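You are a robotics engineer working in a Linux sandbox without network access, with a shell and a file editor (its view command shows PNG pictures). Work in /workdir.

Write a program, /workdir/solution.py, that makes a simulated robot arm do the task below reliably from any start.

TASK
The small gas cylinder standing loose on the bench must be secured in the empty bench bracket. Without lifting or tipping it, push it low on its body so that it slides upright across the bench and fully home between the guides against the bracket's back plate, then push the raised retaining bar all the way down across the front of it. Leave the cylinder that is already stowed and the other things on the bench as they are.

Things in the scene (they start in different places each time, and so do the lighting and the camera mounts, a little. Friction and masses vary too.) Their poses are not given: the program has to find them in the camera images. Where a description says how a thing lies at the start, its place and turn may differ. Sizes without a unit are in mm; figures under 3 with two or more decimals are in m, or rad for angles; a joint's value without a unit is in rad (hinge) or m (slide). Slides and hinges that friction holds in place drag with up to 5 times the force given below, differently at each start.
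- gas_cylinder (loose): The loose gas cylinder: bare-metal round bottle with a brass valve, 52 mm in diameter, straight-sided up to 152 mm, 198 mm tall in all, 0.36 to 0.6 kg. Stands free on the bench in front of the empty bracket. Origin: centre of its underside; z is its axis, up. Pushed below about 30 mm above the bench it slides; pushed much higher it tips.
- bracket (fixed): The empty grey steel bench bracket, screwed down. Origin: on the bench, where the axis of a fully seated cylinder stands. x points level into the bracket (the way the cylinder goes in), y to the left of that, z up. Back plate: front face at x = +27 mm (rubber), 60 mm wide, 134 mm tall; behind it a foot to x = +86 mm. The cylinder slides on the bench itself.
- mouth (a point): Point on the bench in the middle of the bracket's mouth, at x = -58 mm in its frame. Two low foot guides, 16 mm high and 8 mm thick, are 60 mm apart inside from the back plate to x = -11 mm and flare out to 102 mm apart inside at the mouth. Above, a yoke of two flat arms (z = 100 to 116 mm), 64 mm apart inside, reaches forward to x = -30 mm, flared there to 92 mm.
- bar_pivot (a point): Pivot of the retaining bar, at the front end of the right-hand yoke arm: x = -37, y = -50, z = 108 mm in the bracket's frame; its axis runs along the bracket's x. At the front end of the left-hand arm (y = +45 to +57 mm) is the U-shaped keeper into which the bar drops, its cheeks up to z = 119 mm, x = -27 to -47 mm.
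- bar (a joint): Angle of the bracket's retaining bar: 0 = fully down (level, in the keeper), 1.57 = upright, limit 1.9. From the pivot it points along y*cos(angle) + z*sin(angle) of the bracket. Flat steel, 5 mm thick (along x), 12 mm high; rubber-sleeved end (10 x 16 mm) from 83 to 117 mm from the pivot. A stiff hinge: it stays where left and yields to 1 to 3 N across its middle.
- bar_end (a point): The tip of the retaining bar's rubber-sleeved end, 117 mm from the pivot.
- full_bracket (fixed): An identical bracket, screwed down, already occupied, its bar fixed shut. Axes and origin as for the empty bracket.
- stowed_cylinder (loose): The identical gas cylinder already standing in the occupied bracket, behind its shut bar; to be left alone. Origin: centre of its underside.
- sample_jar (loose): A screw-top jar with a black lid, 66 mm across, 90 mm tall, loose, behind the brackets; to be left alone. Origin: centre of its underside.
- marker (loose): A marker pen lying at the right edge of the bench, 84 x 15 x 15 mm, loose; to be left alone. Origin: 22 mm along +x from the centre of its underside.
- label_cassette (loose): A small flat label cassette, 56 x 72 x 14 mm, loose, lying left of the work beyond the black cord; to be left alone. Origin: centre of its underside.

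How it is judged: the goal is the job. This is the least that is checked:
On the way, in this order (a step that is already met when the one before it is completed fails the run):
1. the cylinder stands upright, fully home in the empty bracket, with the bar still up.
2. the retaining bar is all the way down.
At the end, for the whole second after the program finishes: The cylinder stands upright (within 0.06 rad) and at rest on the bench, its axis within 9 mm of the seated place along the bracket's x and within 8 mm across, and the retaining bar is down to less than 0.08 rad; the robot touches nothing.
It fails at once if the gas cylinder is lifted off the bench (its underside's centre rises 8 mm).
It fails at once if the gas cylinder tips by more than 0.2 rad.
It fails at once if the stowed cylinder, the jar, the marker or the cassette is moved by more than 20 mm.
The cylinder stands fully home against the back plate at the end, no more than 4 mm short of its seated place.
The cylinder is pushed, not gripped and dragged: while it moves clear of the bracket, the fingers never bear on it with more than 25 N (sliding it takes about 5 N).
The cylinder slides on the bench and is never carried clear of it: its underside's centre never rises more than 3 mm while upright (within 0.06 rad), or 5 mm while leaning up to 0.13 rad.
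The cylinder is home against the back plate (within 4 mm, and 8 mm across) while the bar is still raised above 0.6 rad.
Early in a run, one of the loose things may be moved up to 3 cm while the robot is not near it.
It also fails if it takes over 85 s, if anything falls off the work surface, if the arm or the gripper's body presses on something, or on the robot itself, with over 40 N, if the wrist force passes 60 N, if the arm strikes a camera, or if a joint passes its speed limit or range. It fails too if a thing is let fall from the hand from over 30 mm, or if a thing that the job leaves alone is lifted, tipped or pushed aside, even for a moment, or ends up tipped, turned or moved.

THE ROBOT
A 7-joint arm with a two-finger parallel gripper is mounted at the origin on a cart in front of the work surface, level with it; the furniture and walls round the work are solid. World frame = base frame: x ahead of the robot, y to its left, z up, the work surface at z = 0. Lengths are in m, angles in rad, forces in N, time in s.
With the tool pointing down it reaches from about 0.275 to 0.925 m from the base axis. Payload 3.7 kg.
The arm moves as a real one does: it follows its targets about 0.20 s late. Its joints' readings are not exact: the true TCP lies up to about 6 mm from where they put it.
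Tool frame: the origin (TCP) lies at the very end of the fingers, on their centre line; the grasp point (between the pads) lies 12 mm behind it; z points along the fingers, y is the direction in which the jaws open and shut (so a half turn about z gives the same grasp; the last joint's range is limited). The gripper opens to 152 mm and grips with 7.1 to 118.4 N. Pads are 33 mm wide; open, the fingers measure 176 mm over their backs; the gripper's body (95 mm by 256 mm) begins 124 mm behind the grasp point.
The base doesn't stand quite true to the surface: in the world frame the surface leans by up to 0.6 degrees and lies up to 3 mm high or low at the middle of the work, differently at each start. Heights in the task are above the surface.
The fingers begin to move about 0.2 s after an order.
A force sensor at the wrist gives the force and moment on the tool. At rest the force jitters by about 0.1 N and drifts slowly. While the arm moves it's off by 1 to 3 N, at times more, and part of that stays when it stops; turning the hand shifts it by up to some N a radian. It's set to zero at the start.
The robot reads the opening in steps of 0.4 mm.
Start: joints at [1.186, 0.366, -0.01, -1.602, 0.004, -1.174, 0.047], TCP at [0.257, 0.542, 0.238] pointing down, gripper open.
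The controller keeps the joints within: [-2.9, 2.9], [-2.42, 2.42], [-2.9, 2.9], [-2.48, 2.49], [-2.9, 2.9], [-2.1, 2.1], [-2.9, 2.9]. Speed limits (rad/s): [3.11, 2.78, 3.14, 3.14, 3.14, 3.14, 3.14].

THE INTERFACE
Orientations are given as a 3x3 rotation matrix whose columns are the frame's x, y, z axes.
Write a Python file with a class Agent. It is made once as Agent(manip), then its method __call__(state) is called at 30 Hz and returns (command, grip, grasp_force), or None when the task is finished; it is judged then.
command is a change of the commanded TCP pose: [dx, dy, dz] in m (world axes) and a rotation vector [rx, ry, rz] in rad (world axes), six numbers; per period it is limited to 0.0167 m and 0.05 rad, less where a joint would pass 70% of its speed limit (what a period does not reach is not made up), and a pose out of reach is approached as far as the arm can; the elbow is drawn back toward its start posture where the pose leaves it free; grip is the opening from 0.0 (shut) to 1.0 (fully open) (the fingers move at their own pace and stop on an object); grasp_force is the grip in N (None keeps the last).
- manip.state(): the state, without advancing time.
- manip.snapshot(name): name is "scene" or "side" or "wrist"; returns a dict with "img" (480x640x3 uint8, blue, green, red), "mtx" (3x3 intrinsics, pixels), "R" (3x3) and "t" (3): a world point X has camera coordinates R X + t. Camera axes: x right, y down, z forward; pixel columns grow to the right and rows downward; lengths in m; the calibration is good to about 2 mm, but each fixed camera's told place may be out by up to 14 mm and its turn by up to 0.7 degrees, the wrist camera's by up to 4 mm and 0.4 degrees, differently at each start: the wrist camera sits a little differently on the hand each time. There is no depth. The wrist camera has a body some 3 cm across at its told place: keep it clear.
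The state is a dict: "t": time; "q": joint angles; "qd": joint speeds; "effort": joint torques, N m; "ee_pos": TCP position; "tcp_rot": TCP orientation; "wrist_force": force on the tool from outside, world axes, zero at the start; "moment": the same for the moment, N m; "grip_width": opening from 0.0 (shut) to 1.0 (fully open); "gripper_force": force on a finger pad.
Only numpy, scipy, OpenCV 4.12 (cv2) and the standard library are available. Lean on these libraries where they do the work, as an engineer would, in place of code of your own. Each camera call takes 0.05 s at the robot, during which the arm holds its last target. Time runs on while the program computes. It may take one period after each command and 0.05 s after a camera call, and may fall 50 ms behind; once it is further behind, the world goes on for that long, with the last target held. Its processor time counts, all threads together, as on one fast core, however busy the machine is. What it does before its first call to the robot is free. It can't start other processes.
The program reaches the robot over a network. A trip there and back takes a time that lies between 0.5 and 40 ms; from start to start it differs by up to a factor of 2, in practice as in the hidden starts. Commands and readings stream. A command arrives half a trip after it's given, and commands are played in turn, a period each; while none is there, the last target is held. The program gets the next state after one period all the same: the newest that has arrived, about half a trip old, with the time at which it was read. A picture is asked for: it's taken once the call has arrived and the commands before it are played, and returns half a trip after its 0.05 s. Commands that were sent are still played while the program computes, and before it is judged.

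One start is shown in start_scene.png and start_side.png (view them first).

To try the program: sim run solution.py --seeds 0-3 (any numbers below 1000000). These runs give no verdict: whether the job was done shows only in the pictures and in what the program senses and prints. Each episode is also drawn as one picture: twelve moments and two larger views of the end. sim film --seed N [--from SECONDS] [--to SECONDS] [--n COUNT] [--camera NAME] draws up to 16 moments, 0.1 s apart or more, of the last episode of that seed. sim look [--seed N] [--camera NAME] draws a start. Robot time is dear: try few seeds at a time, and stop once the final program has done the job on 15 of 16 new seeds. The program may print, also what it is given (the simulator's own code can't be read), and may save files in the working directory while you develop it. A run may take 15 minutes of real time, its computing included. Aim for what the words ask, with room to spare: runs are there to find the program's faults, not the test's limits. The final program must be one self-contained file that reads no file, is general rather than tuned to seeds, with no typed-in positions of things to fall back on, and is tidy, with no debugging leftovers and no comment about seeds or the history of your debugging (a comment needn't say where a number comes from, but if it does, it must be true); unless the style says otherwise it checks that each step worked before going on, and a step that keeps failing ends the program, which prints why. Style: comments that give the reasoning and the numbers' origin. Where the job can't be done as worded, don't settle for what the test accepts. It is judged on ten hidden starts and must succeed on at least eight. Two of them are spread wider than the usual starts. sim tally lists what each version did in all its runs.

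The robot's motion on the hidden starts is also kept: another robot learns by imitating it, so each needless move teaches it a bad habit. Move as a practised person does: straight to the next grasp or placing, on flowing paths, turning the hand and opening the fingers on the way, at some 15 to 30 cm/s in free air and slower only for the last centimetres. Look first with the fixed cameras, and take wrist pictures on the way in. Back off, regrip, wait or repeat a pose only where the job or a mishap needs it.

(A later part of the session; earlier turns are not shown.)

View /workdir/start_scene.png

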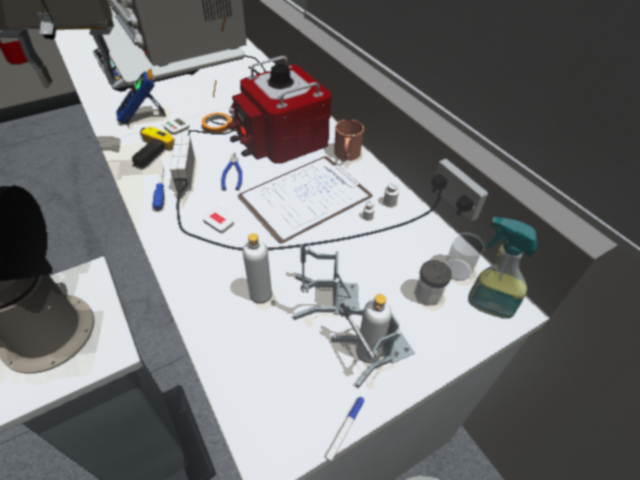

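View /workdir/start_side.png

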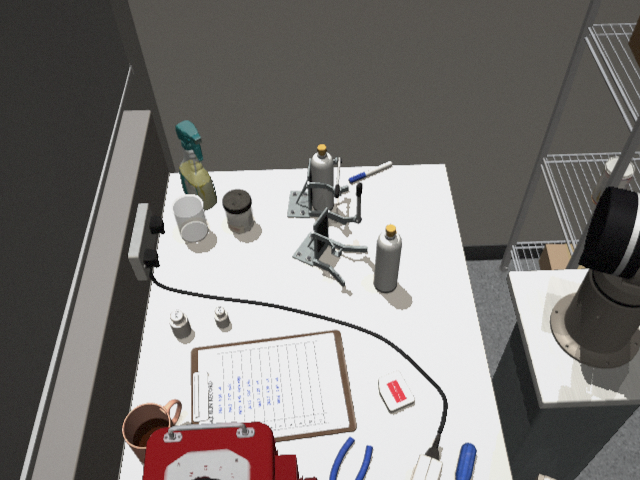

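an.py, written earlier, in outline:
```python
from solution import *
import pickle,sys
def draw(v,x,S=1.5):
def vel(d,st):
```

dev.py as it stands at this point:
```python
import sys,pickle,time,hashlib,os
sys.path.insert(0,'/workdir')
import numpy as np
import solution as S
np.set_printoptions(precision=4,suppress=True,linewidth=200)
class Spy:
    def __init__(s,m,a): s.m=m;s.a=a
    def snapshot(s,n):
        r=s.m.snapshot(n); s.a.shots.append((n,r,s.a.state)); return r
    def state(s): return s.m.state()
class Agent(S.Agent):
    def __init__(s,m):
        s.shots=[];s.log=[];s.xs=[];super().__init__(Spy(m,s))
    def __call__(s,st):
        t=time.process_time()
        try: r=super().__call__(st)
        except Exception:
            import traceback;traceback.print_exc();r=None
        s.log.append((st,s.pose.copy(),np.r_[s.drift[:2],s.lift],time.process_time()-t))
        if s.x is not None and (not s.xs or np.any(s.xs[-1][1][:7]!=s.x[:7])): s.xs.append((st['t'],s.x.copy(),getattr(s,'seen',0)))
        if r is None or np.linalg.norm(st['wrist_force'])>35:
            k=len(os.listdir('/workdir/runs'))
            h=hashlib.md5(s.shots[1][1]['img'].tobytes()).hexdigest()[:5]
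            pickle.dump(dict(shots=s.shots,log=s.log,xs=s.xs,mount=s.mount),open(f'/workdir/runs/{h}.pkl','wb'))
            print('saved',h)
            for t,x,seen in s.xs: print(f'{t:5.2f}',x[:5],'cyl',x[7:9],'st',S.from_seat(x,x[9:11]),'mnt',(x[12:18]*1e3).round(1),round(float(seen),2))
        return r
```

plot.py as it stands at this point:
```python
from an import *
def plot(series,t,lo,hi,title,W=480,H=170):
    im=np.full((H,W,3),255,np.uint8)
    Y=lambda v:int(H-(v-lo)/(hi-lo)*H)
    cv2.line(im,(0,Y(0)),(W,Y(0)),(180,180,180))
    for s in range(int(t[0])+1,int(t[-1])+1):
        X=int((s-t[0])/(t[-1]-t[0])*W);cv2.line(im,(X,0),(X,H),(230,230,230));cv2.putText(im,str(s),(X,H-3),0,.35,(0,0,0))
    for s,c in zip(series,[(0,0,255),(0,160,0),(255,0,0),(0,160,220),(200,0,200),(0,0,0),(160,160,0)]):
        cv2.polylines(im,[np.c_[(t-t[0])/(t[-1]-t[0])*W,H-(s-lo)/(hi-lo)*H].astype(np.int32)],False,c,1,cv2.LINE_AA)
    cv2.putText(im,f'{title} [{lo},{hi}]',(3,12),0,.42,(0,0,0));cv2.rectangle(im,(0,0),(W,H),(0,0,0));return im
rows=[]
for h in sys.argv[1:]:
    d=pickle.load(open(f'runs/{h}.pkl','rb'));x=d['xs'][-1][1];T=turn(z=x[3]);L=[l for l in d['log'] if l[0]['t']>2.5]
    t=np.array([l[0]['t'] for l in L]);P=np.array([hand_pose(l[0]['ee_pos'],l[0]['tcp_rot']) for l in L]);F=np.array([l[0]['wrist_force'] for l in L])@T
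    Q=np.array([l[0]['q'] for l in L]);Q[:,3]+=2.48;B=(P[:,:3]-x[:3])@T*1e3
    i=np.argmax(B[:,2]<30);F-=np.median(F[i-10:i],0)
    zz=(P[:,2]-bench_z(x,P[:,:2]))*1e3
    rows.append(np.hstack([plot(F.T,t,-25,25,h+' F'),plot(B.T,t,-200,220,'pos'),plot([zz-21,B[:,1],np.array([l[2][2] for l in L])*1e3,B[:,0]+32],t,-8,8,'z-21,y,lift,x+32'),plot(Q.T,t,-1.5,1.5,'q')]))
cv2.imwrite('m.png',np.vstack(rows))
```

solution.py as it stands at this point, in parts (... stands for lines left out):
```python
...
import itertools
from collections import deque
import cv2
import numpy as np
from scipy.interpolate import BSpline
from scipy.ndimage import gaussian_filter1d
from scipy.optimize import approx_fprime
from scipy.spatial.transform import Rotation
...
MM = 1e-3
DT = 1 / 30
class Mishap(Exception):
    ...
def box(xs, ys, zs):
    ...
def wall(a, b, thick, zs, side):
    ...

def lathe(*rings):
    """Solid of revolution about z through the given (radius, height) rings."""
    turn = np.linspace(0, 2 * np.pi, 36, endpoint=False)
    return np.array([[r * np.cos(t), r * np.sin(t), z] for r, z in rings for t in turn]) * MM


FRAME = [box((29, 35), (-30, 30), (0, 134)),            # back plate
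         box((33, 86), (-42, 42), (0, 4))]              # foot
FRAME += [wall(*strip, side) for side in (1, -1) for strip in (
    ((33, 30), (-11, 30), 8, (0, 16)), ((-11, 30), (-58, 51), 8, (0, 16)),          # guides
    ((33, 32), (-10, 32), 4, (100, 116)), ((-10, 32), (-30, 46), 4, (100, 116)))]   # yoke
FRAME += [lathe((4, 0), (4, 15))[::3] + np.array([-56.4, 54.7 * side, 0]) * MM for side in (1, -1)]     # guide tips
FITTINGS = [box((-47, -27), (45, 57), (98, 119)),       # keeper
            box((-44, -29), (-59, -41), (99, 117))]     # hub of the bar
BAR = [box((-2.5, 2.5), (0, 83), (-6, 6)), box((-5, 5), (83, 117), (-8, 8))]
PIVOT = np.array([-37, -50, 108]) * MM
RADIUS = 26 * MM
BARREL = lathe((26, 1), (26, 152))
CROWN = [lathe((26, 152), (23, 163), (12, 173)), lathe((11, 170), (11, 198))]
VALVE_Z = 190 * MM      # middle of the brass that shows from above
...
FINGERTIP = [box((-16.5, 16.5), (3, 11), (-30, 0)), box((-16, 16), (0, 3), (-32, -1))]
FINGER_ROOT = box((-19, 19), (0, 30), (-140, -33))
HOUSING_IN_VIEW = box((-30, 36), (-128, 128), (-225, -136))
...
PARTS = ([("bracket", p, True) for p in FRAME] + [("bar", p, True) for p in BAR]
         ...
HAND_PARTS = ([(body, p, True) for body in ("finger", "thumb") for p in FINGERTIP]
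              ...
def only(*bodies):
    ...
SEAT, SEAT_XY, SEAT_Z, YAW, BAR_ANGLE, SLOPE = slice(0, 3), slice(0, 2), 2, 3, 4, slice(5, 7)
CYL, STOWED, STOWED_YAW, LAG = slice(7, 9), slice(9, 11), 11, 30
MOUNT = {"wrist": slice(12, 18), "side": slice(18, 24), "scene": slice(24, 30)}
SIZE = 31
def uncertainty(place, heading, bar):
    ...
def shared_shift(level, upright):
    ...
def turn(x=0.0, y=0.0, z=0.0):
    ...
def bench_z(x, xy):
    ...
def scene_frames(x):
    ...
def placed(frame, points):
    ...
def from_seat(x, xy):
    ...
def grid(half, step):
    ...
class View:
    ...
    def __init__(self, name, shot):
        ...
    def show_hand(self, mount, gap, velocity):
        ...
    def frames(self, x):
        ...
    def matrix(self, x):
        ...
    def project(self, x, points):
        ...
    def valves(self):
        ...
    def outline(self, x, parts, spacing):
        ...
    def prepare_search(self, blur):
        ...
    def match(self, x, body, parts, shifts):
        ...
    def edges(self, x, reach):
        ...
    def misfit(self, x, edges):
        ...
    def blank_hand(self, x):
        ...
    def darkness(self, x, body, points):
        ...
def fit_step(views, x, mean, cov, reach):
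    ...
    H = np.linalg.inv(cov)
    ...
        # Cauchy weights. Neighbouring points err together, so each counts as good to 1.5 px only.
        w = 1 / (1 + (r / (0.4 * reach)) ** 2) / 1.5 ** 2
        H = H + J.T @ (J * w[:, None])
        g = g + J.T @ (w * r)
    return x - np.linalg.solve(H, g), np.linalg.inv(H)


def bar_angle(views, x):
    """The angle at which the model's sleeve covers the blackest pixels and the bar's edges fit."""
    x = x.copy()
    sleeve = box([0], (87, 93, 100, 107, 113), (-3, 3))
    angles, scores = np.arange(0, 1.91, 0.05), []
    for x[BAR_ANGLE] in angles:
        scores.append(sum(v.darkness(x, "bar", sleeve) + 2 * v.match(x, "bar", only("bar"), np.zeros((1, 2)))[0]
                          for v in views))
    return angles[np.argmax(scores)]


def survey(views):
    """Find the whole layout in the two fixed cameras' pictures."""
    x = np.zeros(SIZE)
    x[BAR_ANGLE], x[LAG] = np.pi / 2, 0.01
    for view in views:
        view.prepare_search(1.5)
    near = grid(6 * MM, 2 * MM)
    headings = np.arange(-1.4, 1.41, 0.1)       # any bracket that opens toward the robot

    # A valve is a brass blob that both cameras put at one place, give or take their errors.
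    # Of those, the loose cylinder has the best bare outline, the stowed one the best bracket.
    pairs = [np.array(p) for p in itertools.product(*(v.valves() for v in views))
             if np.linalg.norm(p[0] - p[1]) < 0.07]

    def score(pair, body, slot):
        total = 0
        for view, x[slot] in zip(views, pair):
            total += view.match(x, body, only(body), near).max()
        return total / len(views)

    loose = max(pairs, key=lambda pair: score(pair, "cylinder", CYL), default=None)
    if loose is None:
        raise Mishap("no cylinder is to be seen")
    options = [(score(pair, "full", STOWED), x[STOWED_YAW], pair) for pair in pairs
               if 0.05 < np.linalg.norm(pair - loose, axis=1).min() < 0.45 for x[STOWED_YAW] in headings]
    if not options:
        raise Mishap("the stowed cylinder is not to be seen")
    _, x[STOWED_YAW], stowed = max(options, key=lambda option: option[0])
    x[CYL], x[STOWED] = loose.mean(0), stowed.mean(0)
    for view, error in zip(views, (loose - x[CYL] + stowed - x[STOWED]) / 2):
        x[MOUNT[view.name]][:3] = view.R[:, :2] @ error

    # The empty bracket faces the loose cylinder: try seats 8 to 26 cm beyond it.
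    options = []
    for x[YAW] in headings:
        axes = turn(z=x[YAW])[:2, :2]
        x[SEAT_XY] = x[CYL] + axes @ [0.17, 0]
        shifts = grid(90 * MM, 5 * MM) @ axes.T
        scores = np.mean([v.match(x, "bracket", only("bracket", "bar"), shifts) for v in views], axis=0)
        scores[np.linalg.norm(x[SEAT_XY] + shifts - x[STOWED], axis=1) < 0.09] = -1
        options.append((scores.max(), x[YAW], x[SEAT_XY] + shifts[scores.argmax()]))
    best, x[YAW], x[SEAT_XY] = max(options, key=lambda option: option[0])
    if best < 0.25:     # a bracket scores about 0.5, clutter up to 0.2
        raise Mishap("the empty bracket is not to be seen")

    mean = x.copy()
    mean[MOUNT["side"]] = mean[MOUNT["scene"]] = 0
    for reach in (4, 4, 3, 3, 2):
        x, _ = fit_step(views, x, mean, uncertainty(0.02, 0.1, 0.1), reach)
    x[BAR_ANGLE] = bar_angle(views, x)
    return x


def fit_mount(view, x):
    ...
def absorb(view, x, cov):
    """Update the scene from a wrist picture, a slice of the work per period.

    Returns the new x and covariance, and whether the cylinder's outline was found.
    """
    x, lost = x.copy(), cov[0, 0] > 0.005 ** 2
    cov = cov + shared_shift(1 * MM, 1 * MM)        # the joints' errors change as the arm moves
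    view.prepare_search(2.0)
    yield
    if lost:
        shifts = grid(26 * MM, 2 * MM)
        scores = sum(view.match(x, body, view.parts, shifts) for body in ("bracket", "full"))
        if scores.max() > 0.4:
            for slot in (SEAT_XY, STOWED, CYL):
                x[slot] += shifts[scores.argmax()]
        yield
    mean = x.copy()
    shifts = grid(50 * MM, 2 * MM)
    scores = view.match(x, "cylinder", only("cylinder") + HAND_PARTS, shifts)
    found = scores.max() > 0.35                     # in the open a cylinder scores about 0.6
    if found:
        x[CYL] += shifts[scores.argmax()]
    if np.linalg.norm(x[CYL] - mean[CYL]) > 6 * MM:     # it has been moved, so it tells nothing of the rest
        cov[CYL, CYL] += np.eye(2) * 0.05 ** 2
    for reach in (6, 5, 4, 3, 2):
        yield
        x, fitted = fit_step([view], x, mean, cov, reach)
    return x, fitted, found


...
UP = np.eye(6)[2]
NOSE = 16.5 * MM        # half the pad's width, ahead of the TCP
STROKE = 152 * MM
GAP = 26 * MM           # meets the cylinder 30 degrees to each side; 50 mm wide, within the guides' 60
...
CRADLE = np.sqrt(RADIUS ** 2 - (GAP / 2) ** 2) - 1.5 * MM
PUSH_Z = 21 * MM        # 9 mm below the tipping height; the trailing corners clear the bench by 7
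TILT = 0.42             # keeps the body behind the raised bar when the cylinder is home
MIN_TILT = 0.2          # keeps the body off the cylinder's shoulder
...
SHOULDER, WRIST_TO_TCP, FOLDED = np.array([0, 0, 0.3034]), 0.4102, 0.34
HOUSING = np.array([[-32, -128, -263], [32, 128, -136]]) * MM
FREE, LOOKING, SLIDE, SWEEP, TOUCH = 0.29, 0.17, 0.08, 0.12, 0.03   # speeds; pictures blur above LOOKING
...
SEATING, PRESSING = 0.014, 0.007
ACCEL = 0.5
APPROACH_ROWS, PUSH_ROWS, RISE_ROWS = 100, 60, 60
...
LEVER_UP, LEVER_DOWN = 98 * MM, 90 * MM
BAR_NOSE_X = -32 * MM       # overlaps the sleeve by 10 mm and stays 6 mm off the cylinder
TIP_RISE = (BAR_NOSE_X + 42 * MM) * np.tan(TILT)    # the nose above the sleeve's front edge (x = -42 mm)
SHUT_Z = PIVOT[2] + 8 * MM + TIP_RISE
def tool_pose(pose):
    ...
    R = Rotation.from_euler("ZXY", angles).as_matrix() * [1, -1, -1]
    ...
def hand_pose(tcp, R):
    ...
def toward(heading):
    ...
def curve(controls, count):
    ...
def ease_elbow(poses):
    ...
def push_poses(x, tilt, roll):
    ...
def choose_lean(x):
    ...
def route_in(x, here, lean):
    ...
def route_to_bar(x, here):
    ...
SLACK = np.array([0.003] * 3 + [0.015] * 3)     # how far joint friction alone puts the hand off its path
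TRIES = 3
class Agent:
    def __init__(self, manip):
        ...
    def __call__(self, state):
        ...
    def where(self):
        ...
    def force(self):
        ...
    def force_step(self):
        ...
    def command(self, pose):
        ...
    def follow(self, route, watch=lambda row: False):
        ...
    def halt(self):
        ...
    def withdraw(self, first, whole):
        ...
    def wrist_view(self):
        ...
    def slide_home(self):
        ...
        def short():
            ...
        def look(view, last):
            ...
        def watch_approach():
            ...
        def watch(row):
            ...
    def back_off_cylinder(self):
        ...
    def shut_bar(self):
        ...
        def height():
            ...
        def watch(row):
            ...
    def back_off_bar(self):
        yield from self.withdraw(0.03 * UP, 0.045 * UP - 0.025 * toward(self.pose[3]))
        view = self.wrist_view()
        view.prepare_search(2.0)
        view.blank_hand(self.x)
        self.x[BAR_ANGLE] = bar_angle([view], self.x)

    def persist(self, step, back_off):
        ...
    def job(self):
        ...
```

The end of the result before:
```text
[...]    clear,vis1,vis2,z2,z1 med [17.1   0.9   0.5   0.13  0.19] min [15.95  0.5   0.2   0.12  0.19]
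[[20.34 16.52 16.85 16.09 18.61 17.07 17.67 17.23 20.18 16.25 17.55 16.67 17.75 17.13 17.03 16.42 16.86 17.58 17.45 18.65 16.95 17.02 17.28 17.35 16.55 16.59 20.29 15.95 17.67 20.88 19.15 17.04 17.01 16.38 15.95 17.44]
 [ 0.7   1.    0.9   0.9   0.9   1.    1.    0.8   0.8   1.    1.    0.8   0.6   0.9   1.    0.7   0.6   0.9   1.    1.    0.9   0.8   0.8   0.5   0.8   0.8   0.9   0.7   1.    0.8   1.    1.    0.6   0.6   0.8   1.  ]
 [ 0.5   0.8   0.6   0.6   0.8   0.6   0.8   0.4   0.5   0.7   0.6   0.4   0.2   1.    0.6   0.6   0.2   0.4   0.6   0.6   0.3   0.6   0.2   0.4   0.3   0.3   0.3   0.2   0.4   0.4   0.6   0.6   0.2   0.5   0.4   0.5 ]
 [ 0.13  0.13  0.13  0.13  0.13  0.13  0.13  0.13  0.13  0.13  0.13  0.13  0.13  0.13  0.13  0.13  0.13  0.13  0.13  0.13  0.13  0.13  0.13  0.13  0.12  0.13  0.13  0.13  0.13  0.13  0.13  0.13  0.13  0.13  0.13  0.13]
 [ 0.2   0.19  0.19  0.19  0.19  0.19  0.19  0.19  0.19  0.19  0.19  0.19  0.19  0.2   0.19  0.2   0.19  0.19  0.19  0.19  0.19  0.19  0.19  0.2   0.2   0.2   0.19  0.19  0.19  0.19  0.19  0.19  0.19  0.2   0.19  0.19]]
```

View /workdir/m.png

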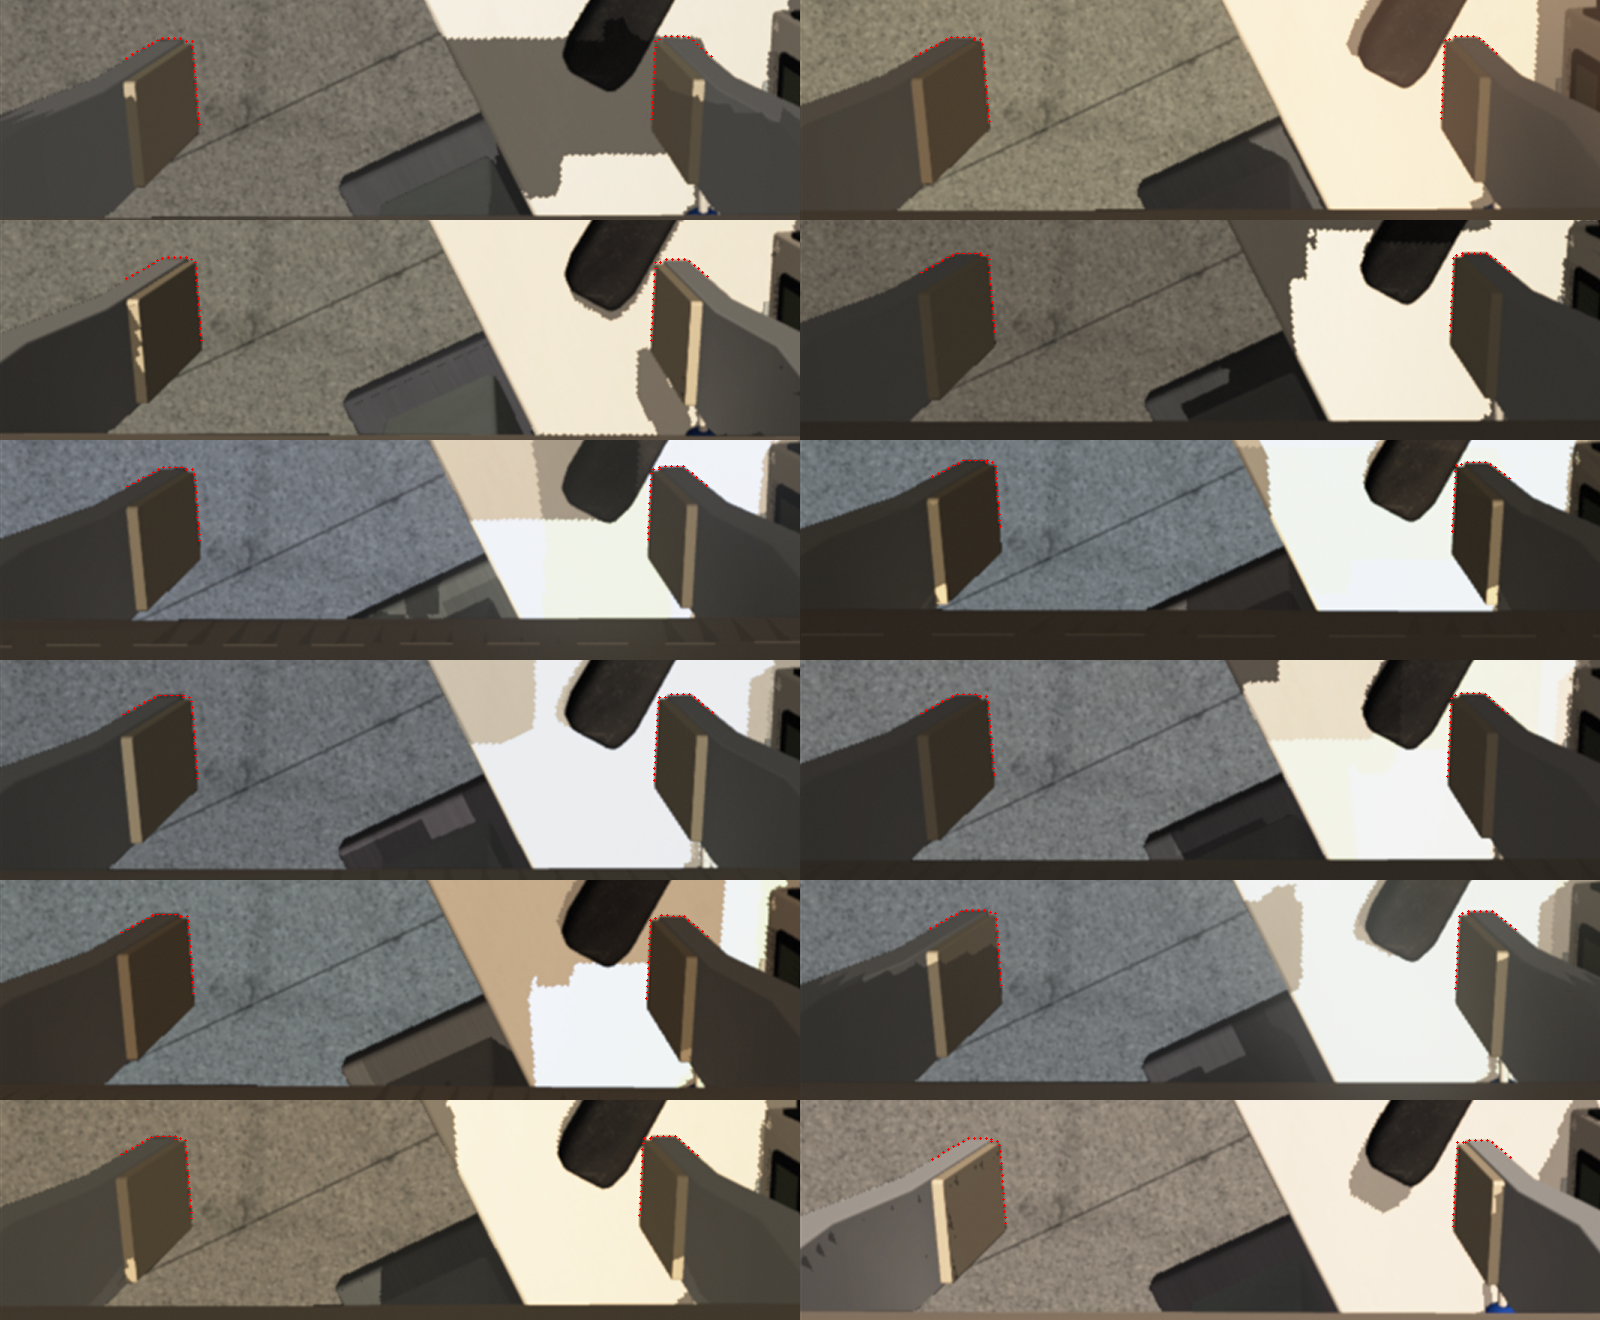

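```bash
cd /workdir; cat > t5.py <<'E'
from an import *
np.set_printoptions(precision=2,suppress=True,linewidth=220)
ims=[]
for h in sys.argv[1:]:
    d=pickle.load(open(f'runs/{h}.pkl','rb'));x=np.r_[d['xs'][-1][1],0][:31];v=wviews(d)[2];x[4]=0;ims.append(draw(v,x))
    v.prepare_search(2.);v.blank_hand(x);sl=box([0], (87, 93, 100, 107, 113), (-3, 3));o=[]
    for x[4] in np.arange(0,1.9,.1): o.append((v.darkness(x,'bar',sl),v.match(x,'bar',only('bar'),np.zeros((1,2)))[0]))
    print(np.array(o).T)
cv2.imwrite('m.png',np.hstack(ims[:2]))
E
python3 t5.py 58b3e a2427
```

View /workdir/m.png

```text
[[-4.46 -4.29 -4.86 -5.13 -5.24 -5.23 -5.14 -4.93 -4.74 -4.53 -4.55 -4.64 -4.81 -5.04 -5.43 -5.43 -5.43 -5.43 -5.43]
 [-0.15 -0.18 -0.22 -0.16 -0.09 -0.07 -0.04 -0.02  0.01  0.05  0.03 -0.02  0.09 -0.09 -0.15 -0.05 -0.04 -0.01 -0.01]]
[[-4.03 -3.85 -4.38 -5.06 -5.32 -5.17 -5.2  -5.03 -4.8  -4.67 -4.84 -4.96 -4.82 -5.13 -5.52 -5.52 -5.43 -5.44 -5.49]
 [-0.1  -0.19 -0.24 -0.16 -0.08 -0.1  -0.06 -0.03  0.02  0.06  0.02 -0.    0.06  0.06 -0.11 -0.1  -0.06 -0.02 -0.03]]
```

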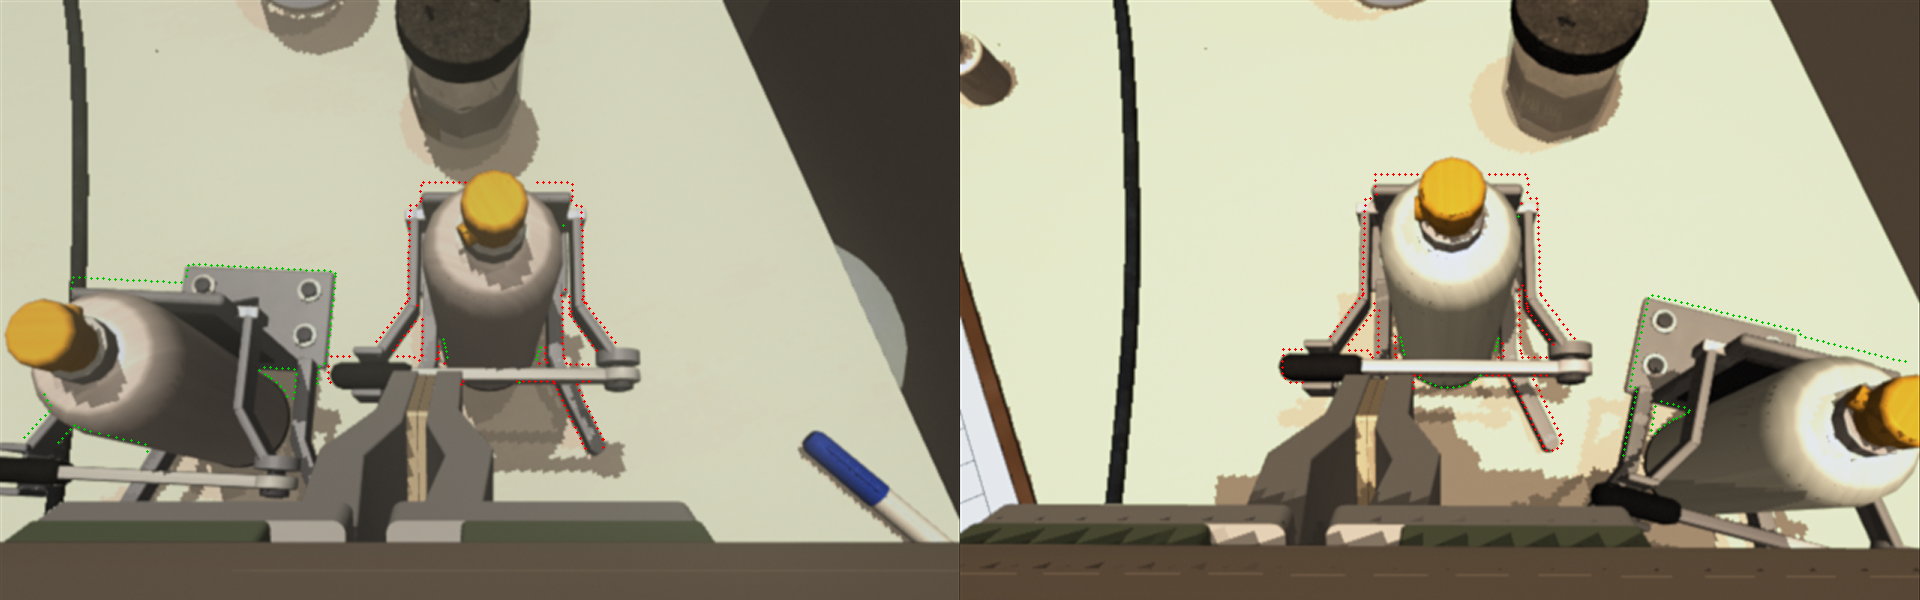

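```bash
cd /workdir; cat > t6.py <<'E'
from an import *
import solution as S
np.set_printoptions(precision=1,suppress=True,linewidth=220)
ims=[]
for h,k in [('58b3e',2),('a2427',2),('c399d',4)]:
    d=pickle.load(open(f'runs/{h}.pkl','rb'));x=np.r_[d['xs'][-1][1],0][:31];v=wviews(d)[k];x[4]=0 if k==2 else 1.3;x0=x.copy()
    C=uncertainty(.003,.02,.001)+shared_shift(.01,0);C[12:18,12:18]*=.04
    for r in(12,10,8,6,5,4,3,3,2,2): x,_=fit_step([v],x,x0,C,r)
    print(from_seat(x0,x[:2])*1e3,(x[2:4]-x0[2:4])*1e3,'cyl',from_seat(x,x[CYL])*1e3)
    ims.append(draw(v,x,4)[350:1300,750:1750])
cv2.imwrite('m.png',np.hstack(ims[:2]))
sl=box([0], (87, 93, 100, 107, 113), (-3, 3));A=np.arange(0,1.91,.05)
for i in range(12):
    d=pickle.load(open(f'data/s{i}.pkl','rb'));V=[View(n,d[n]) for n in('side','scene')];x=survey(V);a=x[4]
    sc=np.array([sum(v.darkness(x,'bar',sl) for v in V) for x[4] in A]);print(i,round(a,2),A[sc.argmax()].round(2),(sc.max()-sc[abs(A-A[sc.argmax()])>.2].max()).round(2))
E
python3 t6.py
```

View /workdir/m.png

```text
[-0.1 -0.4] [-4.1 11.5] cyl [-0.9  2.6]
[1.3 1.4] [-8.2  7.6] cyl [-0.7  0.1]
[-6.5  8.2] [-0.1 -5.1] cyl [-171.2  -21.9]
0 1.6 1.6 1.95
1 1.75 1.75 1.89
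2 1.3 1.3 1.88
3 1.6 1.6 2.05
4 1.35 1.35 0.98
5 1.25 1.25 1.44
6 1.5 1.45 1.18
7 1.5 1.55 1.31
8 1.5 1.5 1.48
9 1.3 1.3 1.64
10 1.6 1.6 1.24
11 1.3 1.3 1.12
```

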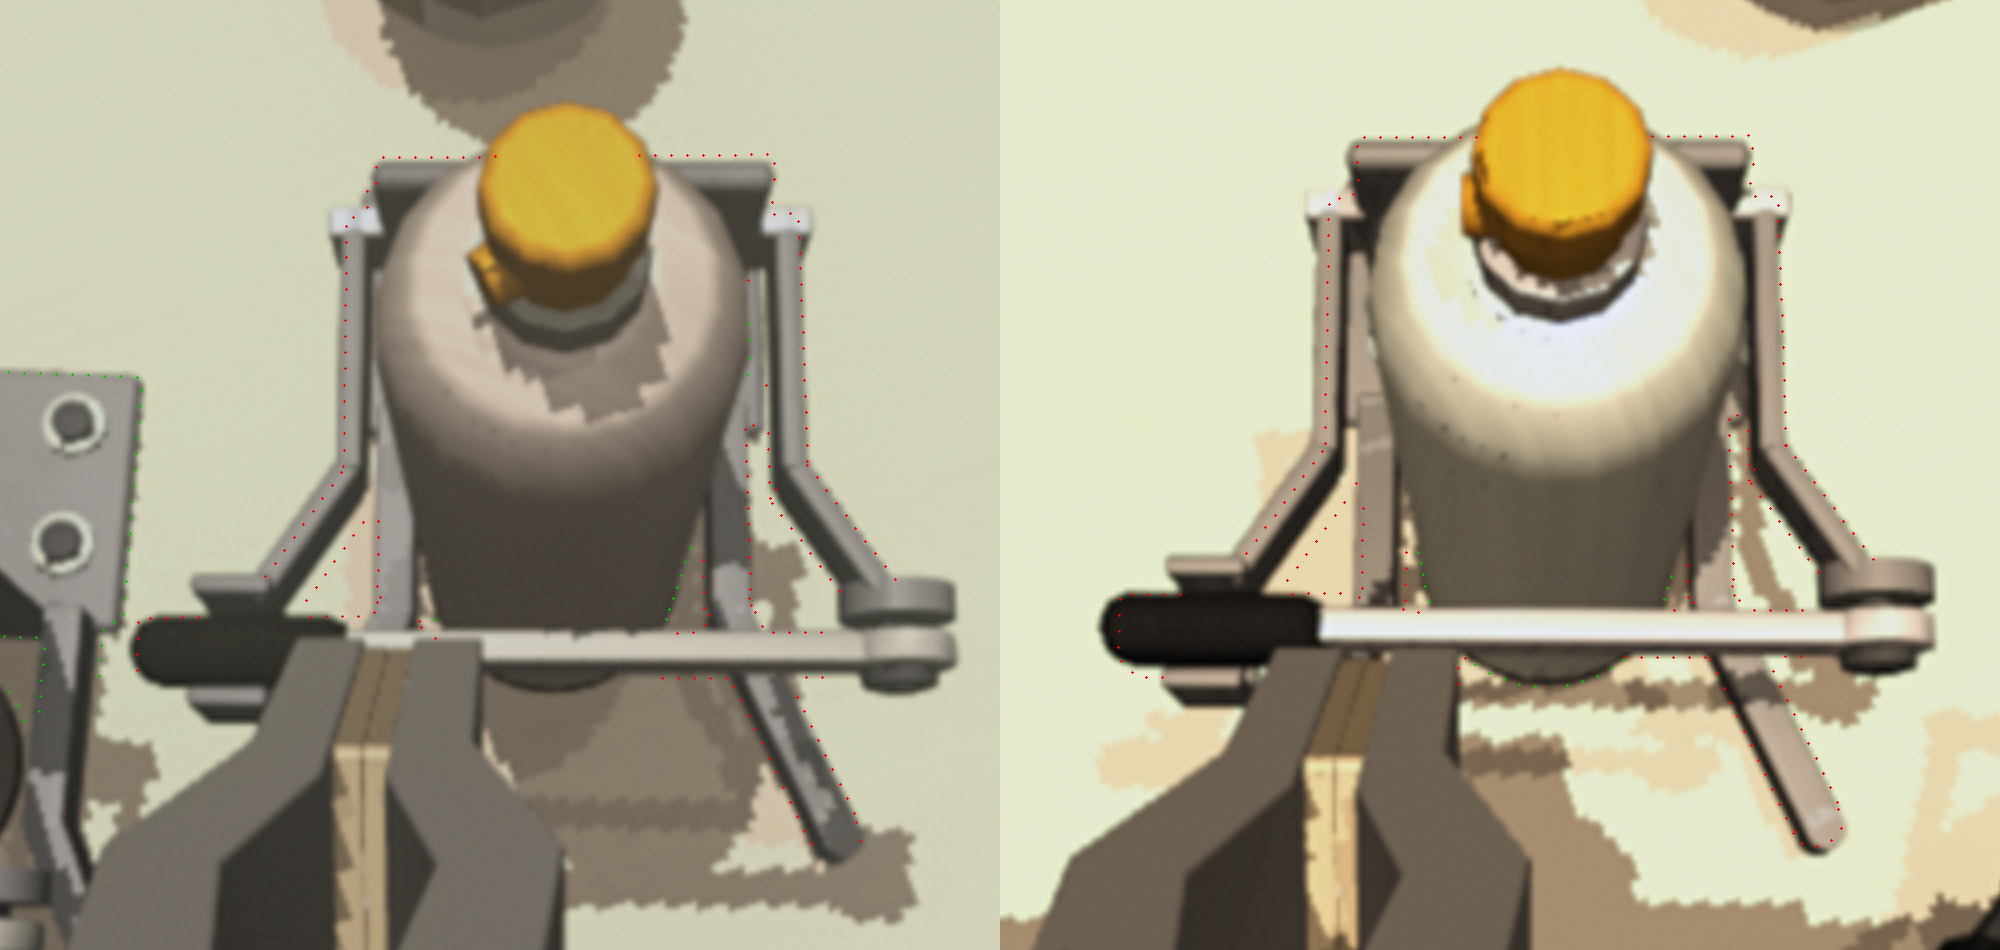

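```bash
cd /workdir; python3 - <<'E'
s=open('solution.py').read()
def rep(a,b):
    global s
    assert s.count(a)==1,(s.count(a),a)
    s=s.replace(a,b)
a=s.index('def bar_angle');b=s.index('def survey')
s=s[:a]+'''def bar_angle(views, x):
    """The angle at which the model's sleeve covers the blackest pixels, give or take 4 mm in depth."""
    x = x.copy()
    sleeves = [box([depth], (87, 93, 100, 107, 113), (-3, 3)) for depth in (-4, 0, 4)]
    angles, scores = np.arange(0, 1.91, 0.05), []
    for x[BAR_ANGLE] in angles:
        scores.append(max(sum(view.darkness(x, "bar", sleeve) for view in views) for sleeve in sleeves))
    return angles[np.argmax(scores)]


'''+s[b:]
rep("        view.prepare_search(2.0)\n        view.blank","        view.blank")
rep("box((29, 35), (-30, 30), (0, 134))","box((29, 34), (-30, 30), (0, 134))")
open('solution.py','w').write(s)
s=open('dev.py').read()
rep("if r is None or np.linalg.norm(st['wrist_force'])>35:","if r is None or np.linalg.norm(st['wrist_force'])>50:")
rep("'mnt',(x[12:18]*1e3).round(1)","'slope',(x[5:7]*1e3).round(),'lag',(x[30]*1e3).round()")
rep("            for t,x,seen in s.xs: print","            print('cpu max',np.round(sorted(l[3] for l in s.log)[-3:],3))\n            for t,x,seen in s.xs[:3]: print")
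open('dev.py','w').write(s)
s=open('plot.py').read()
rep("i=np.argmax(B[:,2]<30)","i=np.argmax(B[:,2]<42)")
rep("'z-21,y,lift,x+32'","'z-21,y,lift,x+32'")
open('plot.py','w').write(s)
E
sim run dev.py --seeds 5,9,11,1;python3 plot.py ac5de 58b3e c399d 2a27f
```

View /workdir/m.png

```text
seed 5: ran (15.56 s, 0.3 s of it while the program computed)
  peaks (forces smoothed over 0.04 s; joint_speed as a share of its limit): {'wrist_N': 19.17, 'joint_speed': 0.29}
  printed:
    short -0.0024197139701273053 (np.float64(0.42), np.float64(0.0))
    height 7.500429758328098e-05
    bar 0.05
    Done: the cylinder is home and the bar is down.
    saved ac5de
    cpu max [0.014 0.015 0.426]
     0.00 [ 0.5066 -0.3133 -0.0019 -0.4616  1.25  ] cyl [ 0.3961 -0.2305] st [-0.0219  0.166 ] slope [-1.  2.] lag 10.0 0.0
     4.08 [ 0.5053 -0.3084 -0.0054 -0.4571  1.25  ] cyl [ 0.3941 -0.2261] st [-0.0217  0.1667] slope [-3.  7.] lag 10.0 1.0
     5.16 [ 0.5051 -0.3085 -0.0049 -0.4568  1.25  ] cyl [ 0.3937 -0.2258] st [-0.0218  0.167 ] slope [-5.  8.] lag 8.0 1.0
seed 9: ran (19.69 s, 0.3 s of it while the program computed)
  peaks (forces smoothed over 0.04 s; joint_speed as a share of its limit): {'wrist_N': 22.87, 'joint_speed': 0.46}
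  printed:
    short 0.003484702441872524 (np.float64(0.42), np.float64(0.2))
    Trying again: the cylinder stopped 3 mm short of its seat
    short -0.001374220379236131 (np.float64(0.42), np.float64(0.2))
    height -0.0010844295692292033
    bar 0.0
    Done: the cylinder is home and the bar is down.
    saved 58b3e
    cpu max [0.017 0.019 0.404]
     0.00 [ 0.5989 -0.2954 -0.0034 -0.3103  1.3   ] cyl [ 0.474  -0.2217] st [-0.0409  0.1367] slope [-2.  2.] lag 10.0 0.0
     4.08 [ 0.6009 -0.3013 -0.005  -0.3088  1.3   ] cyl [ 0.4748 -0.2281] st [-0.0407  0.1369] slope [-5.  0.] lag 10.0 1.0
     5.16 [ 0.6013 -0.2993 -0.0032 -0.3089  1.3   ] cyl [ 0.4754 -0.2263] st [-0.0406  0.1365] slope [-5. -1.] lag 13.0 1.0
seed 11: ran (16.0 s, 0.32 s of it while the program computed)
  peaks (forces smoothed over 0.04 s; joint_speed as a share of its limit): {'wrist_N': 20.84, 'joint_speed': 0.28}
  printed:
    short -0.0024236567372572966 (np.float64(0.42), np.float64(-0.0))
    height -0.0018593599707576042
    bar 0.0
    Done: the cylinder is home and the bar is down.
    saved c399d
    cpu max [0.012 0.019 0.423]
     0.00 [ 0.5502 -0.2504 -0.0008 -0.5202  1.3   ] cyl [ 0.3975 -0.1888] st [ 0.0357 -0.1405] slope [ 2. -1.] lag 10.0 0.0
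     3.94 [ 0.5511 -0.2461 -0.0043 -0.5265  1.3   ] cyl [ 0.3968 -0.1839] st [ 0.0364 -0.1408] slope [ 1. -5.] lag 10.0 1.0
     5.02 [ 0.5519 -0.2438 -0.0041 -0.5289  1.3   ] cyl [ 0.3976 -0.182 ] st [ 0.0369 -0.1407] slope [ 0. -4.] lag 18.0 1.0
seed 1: ran (16.14 s, 0.3 s of it while the program computed)
  peaks (forces smoothed over 0.04 s; joint_speed as a share of its limit): {'wrist_N': 26.72, 'joint_speed': 0.39}
  printed:
    short -0.0013738131253715445 (np.float64(0.42), np.float64(0.12))
    height -0.0013532726431266101
    bar 0.0
    Done: the cylinder is home and the bar is down.
    saved 2a27f
    cpu max [0.013 0.017 0.4  ]
     0.00 [ 0.6023 -0.3164 -0.0018 -0.2736  1.75  ] cyl [ 0.461  -0.2938] st [-0.0309  0.1463] slope [-1.  0.] lag 10.0 0.0
     4.27 [ 0.6009 -0.3104 -0.004  -0.2598  1.75  ] cyl [ 0.4582 -0.2883] st [-0.0299  0.146 ] slope [-9. -1.] lag 10.0 1.0
     5.38 [ 0.6011 -0.3101 -0.0027 -0.2581  1.75  ] cyl [ 0.4584 -0.2877] st [-0.0296  0.1461] slope [-10.  -1.] lag 8.0 1.0
seed 1 drawn, picture: /workdir/pics/film_30_1.png
seed 5 drawn, picture: /workdir/pics/film_30_5.png
seed 9 drawn, picture: /workdir/pics/film_30_9.png
seed 11 drawn, picture: /workdir/pics/film_30_11.png
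4 run
```

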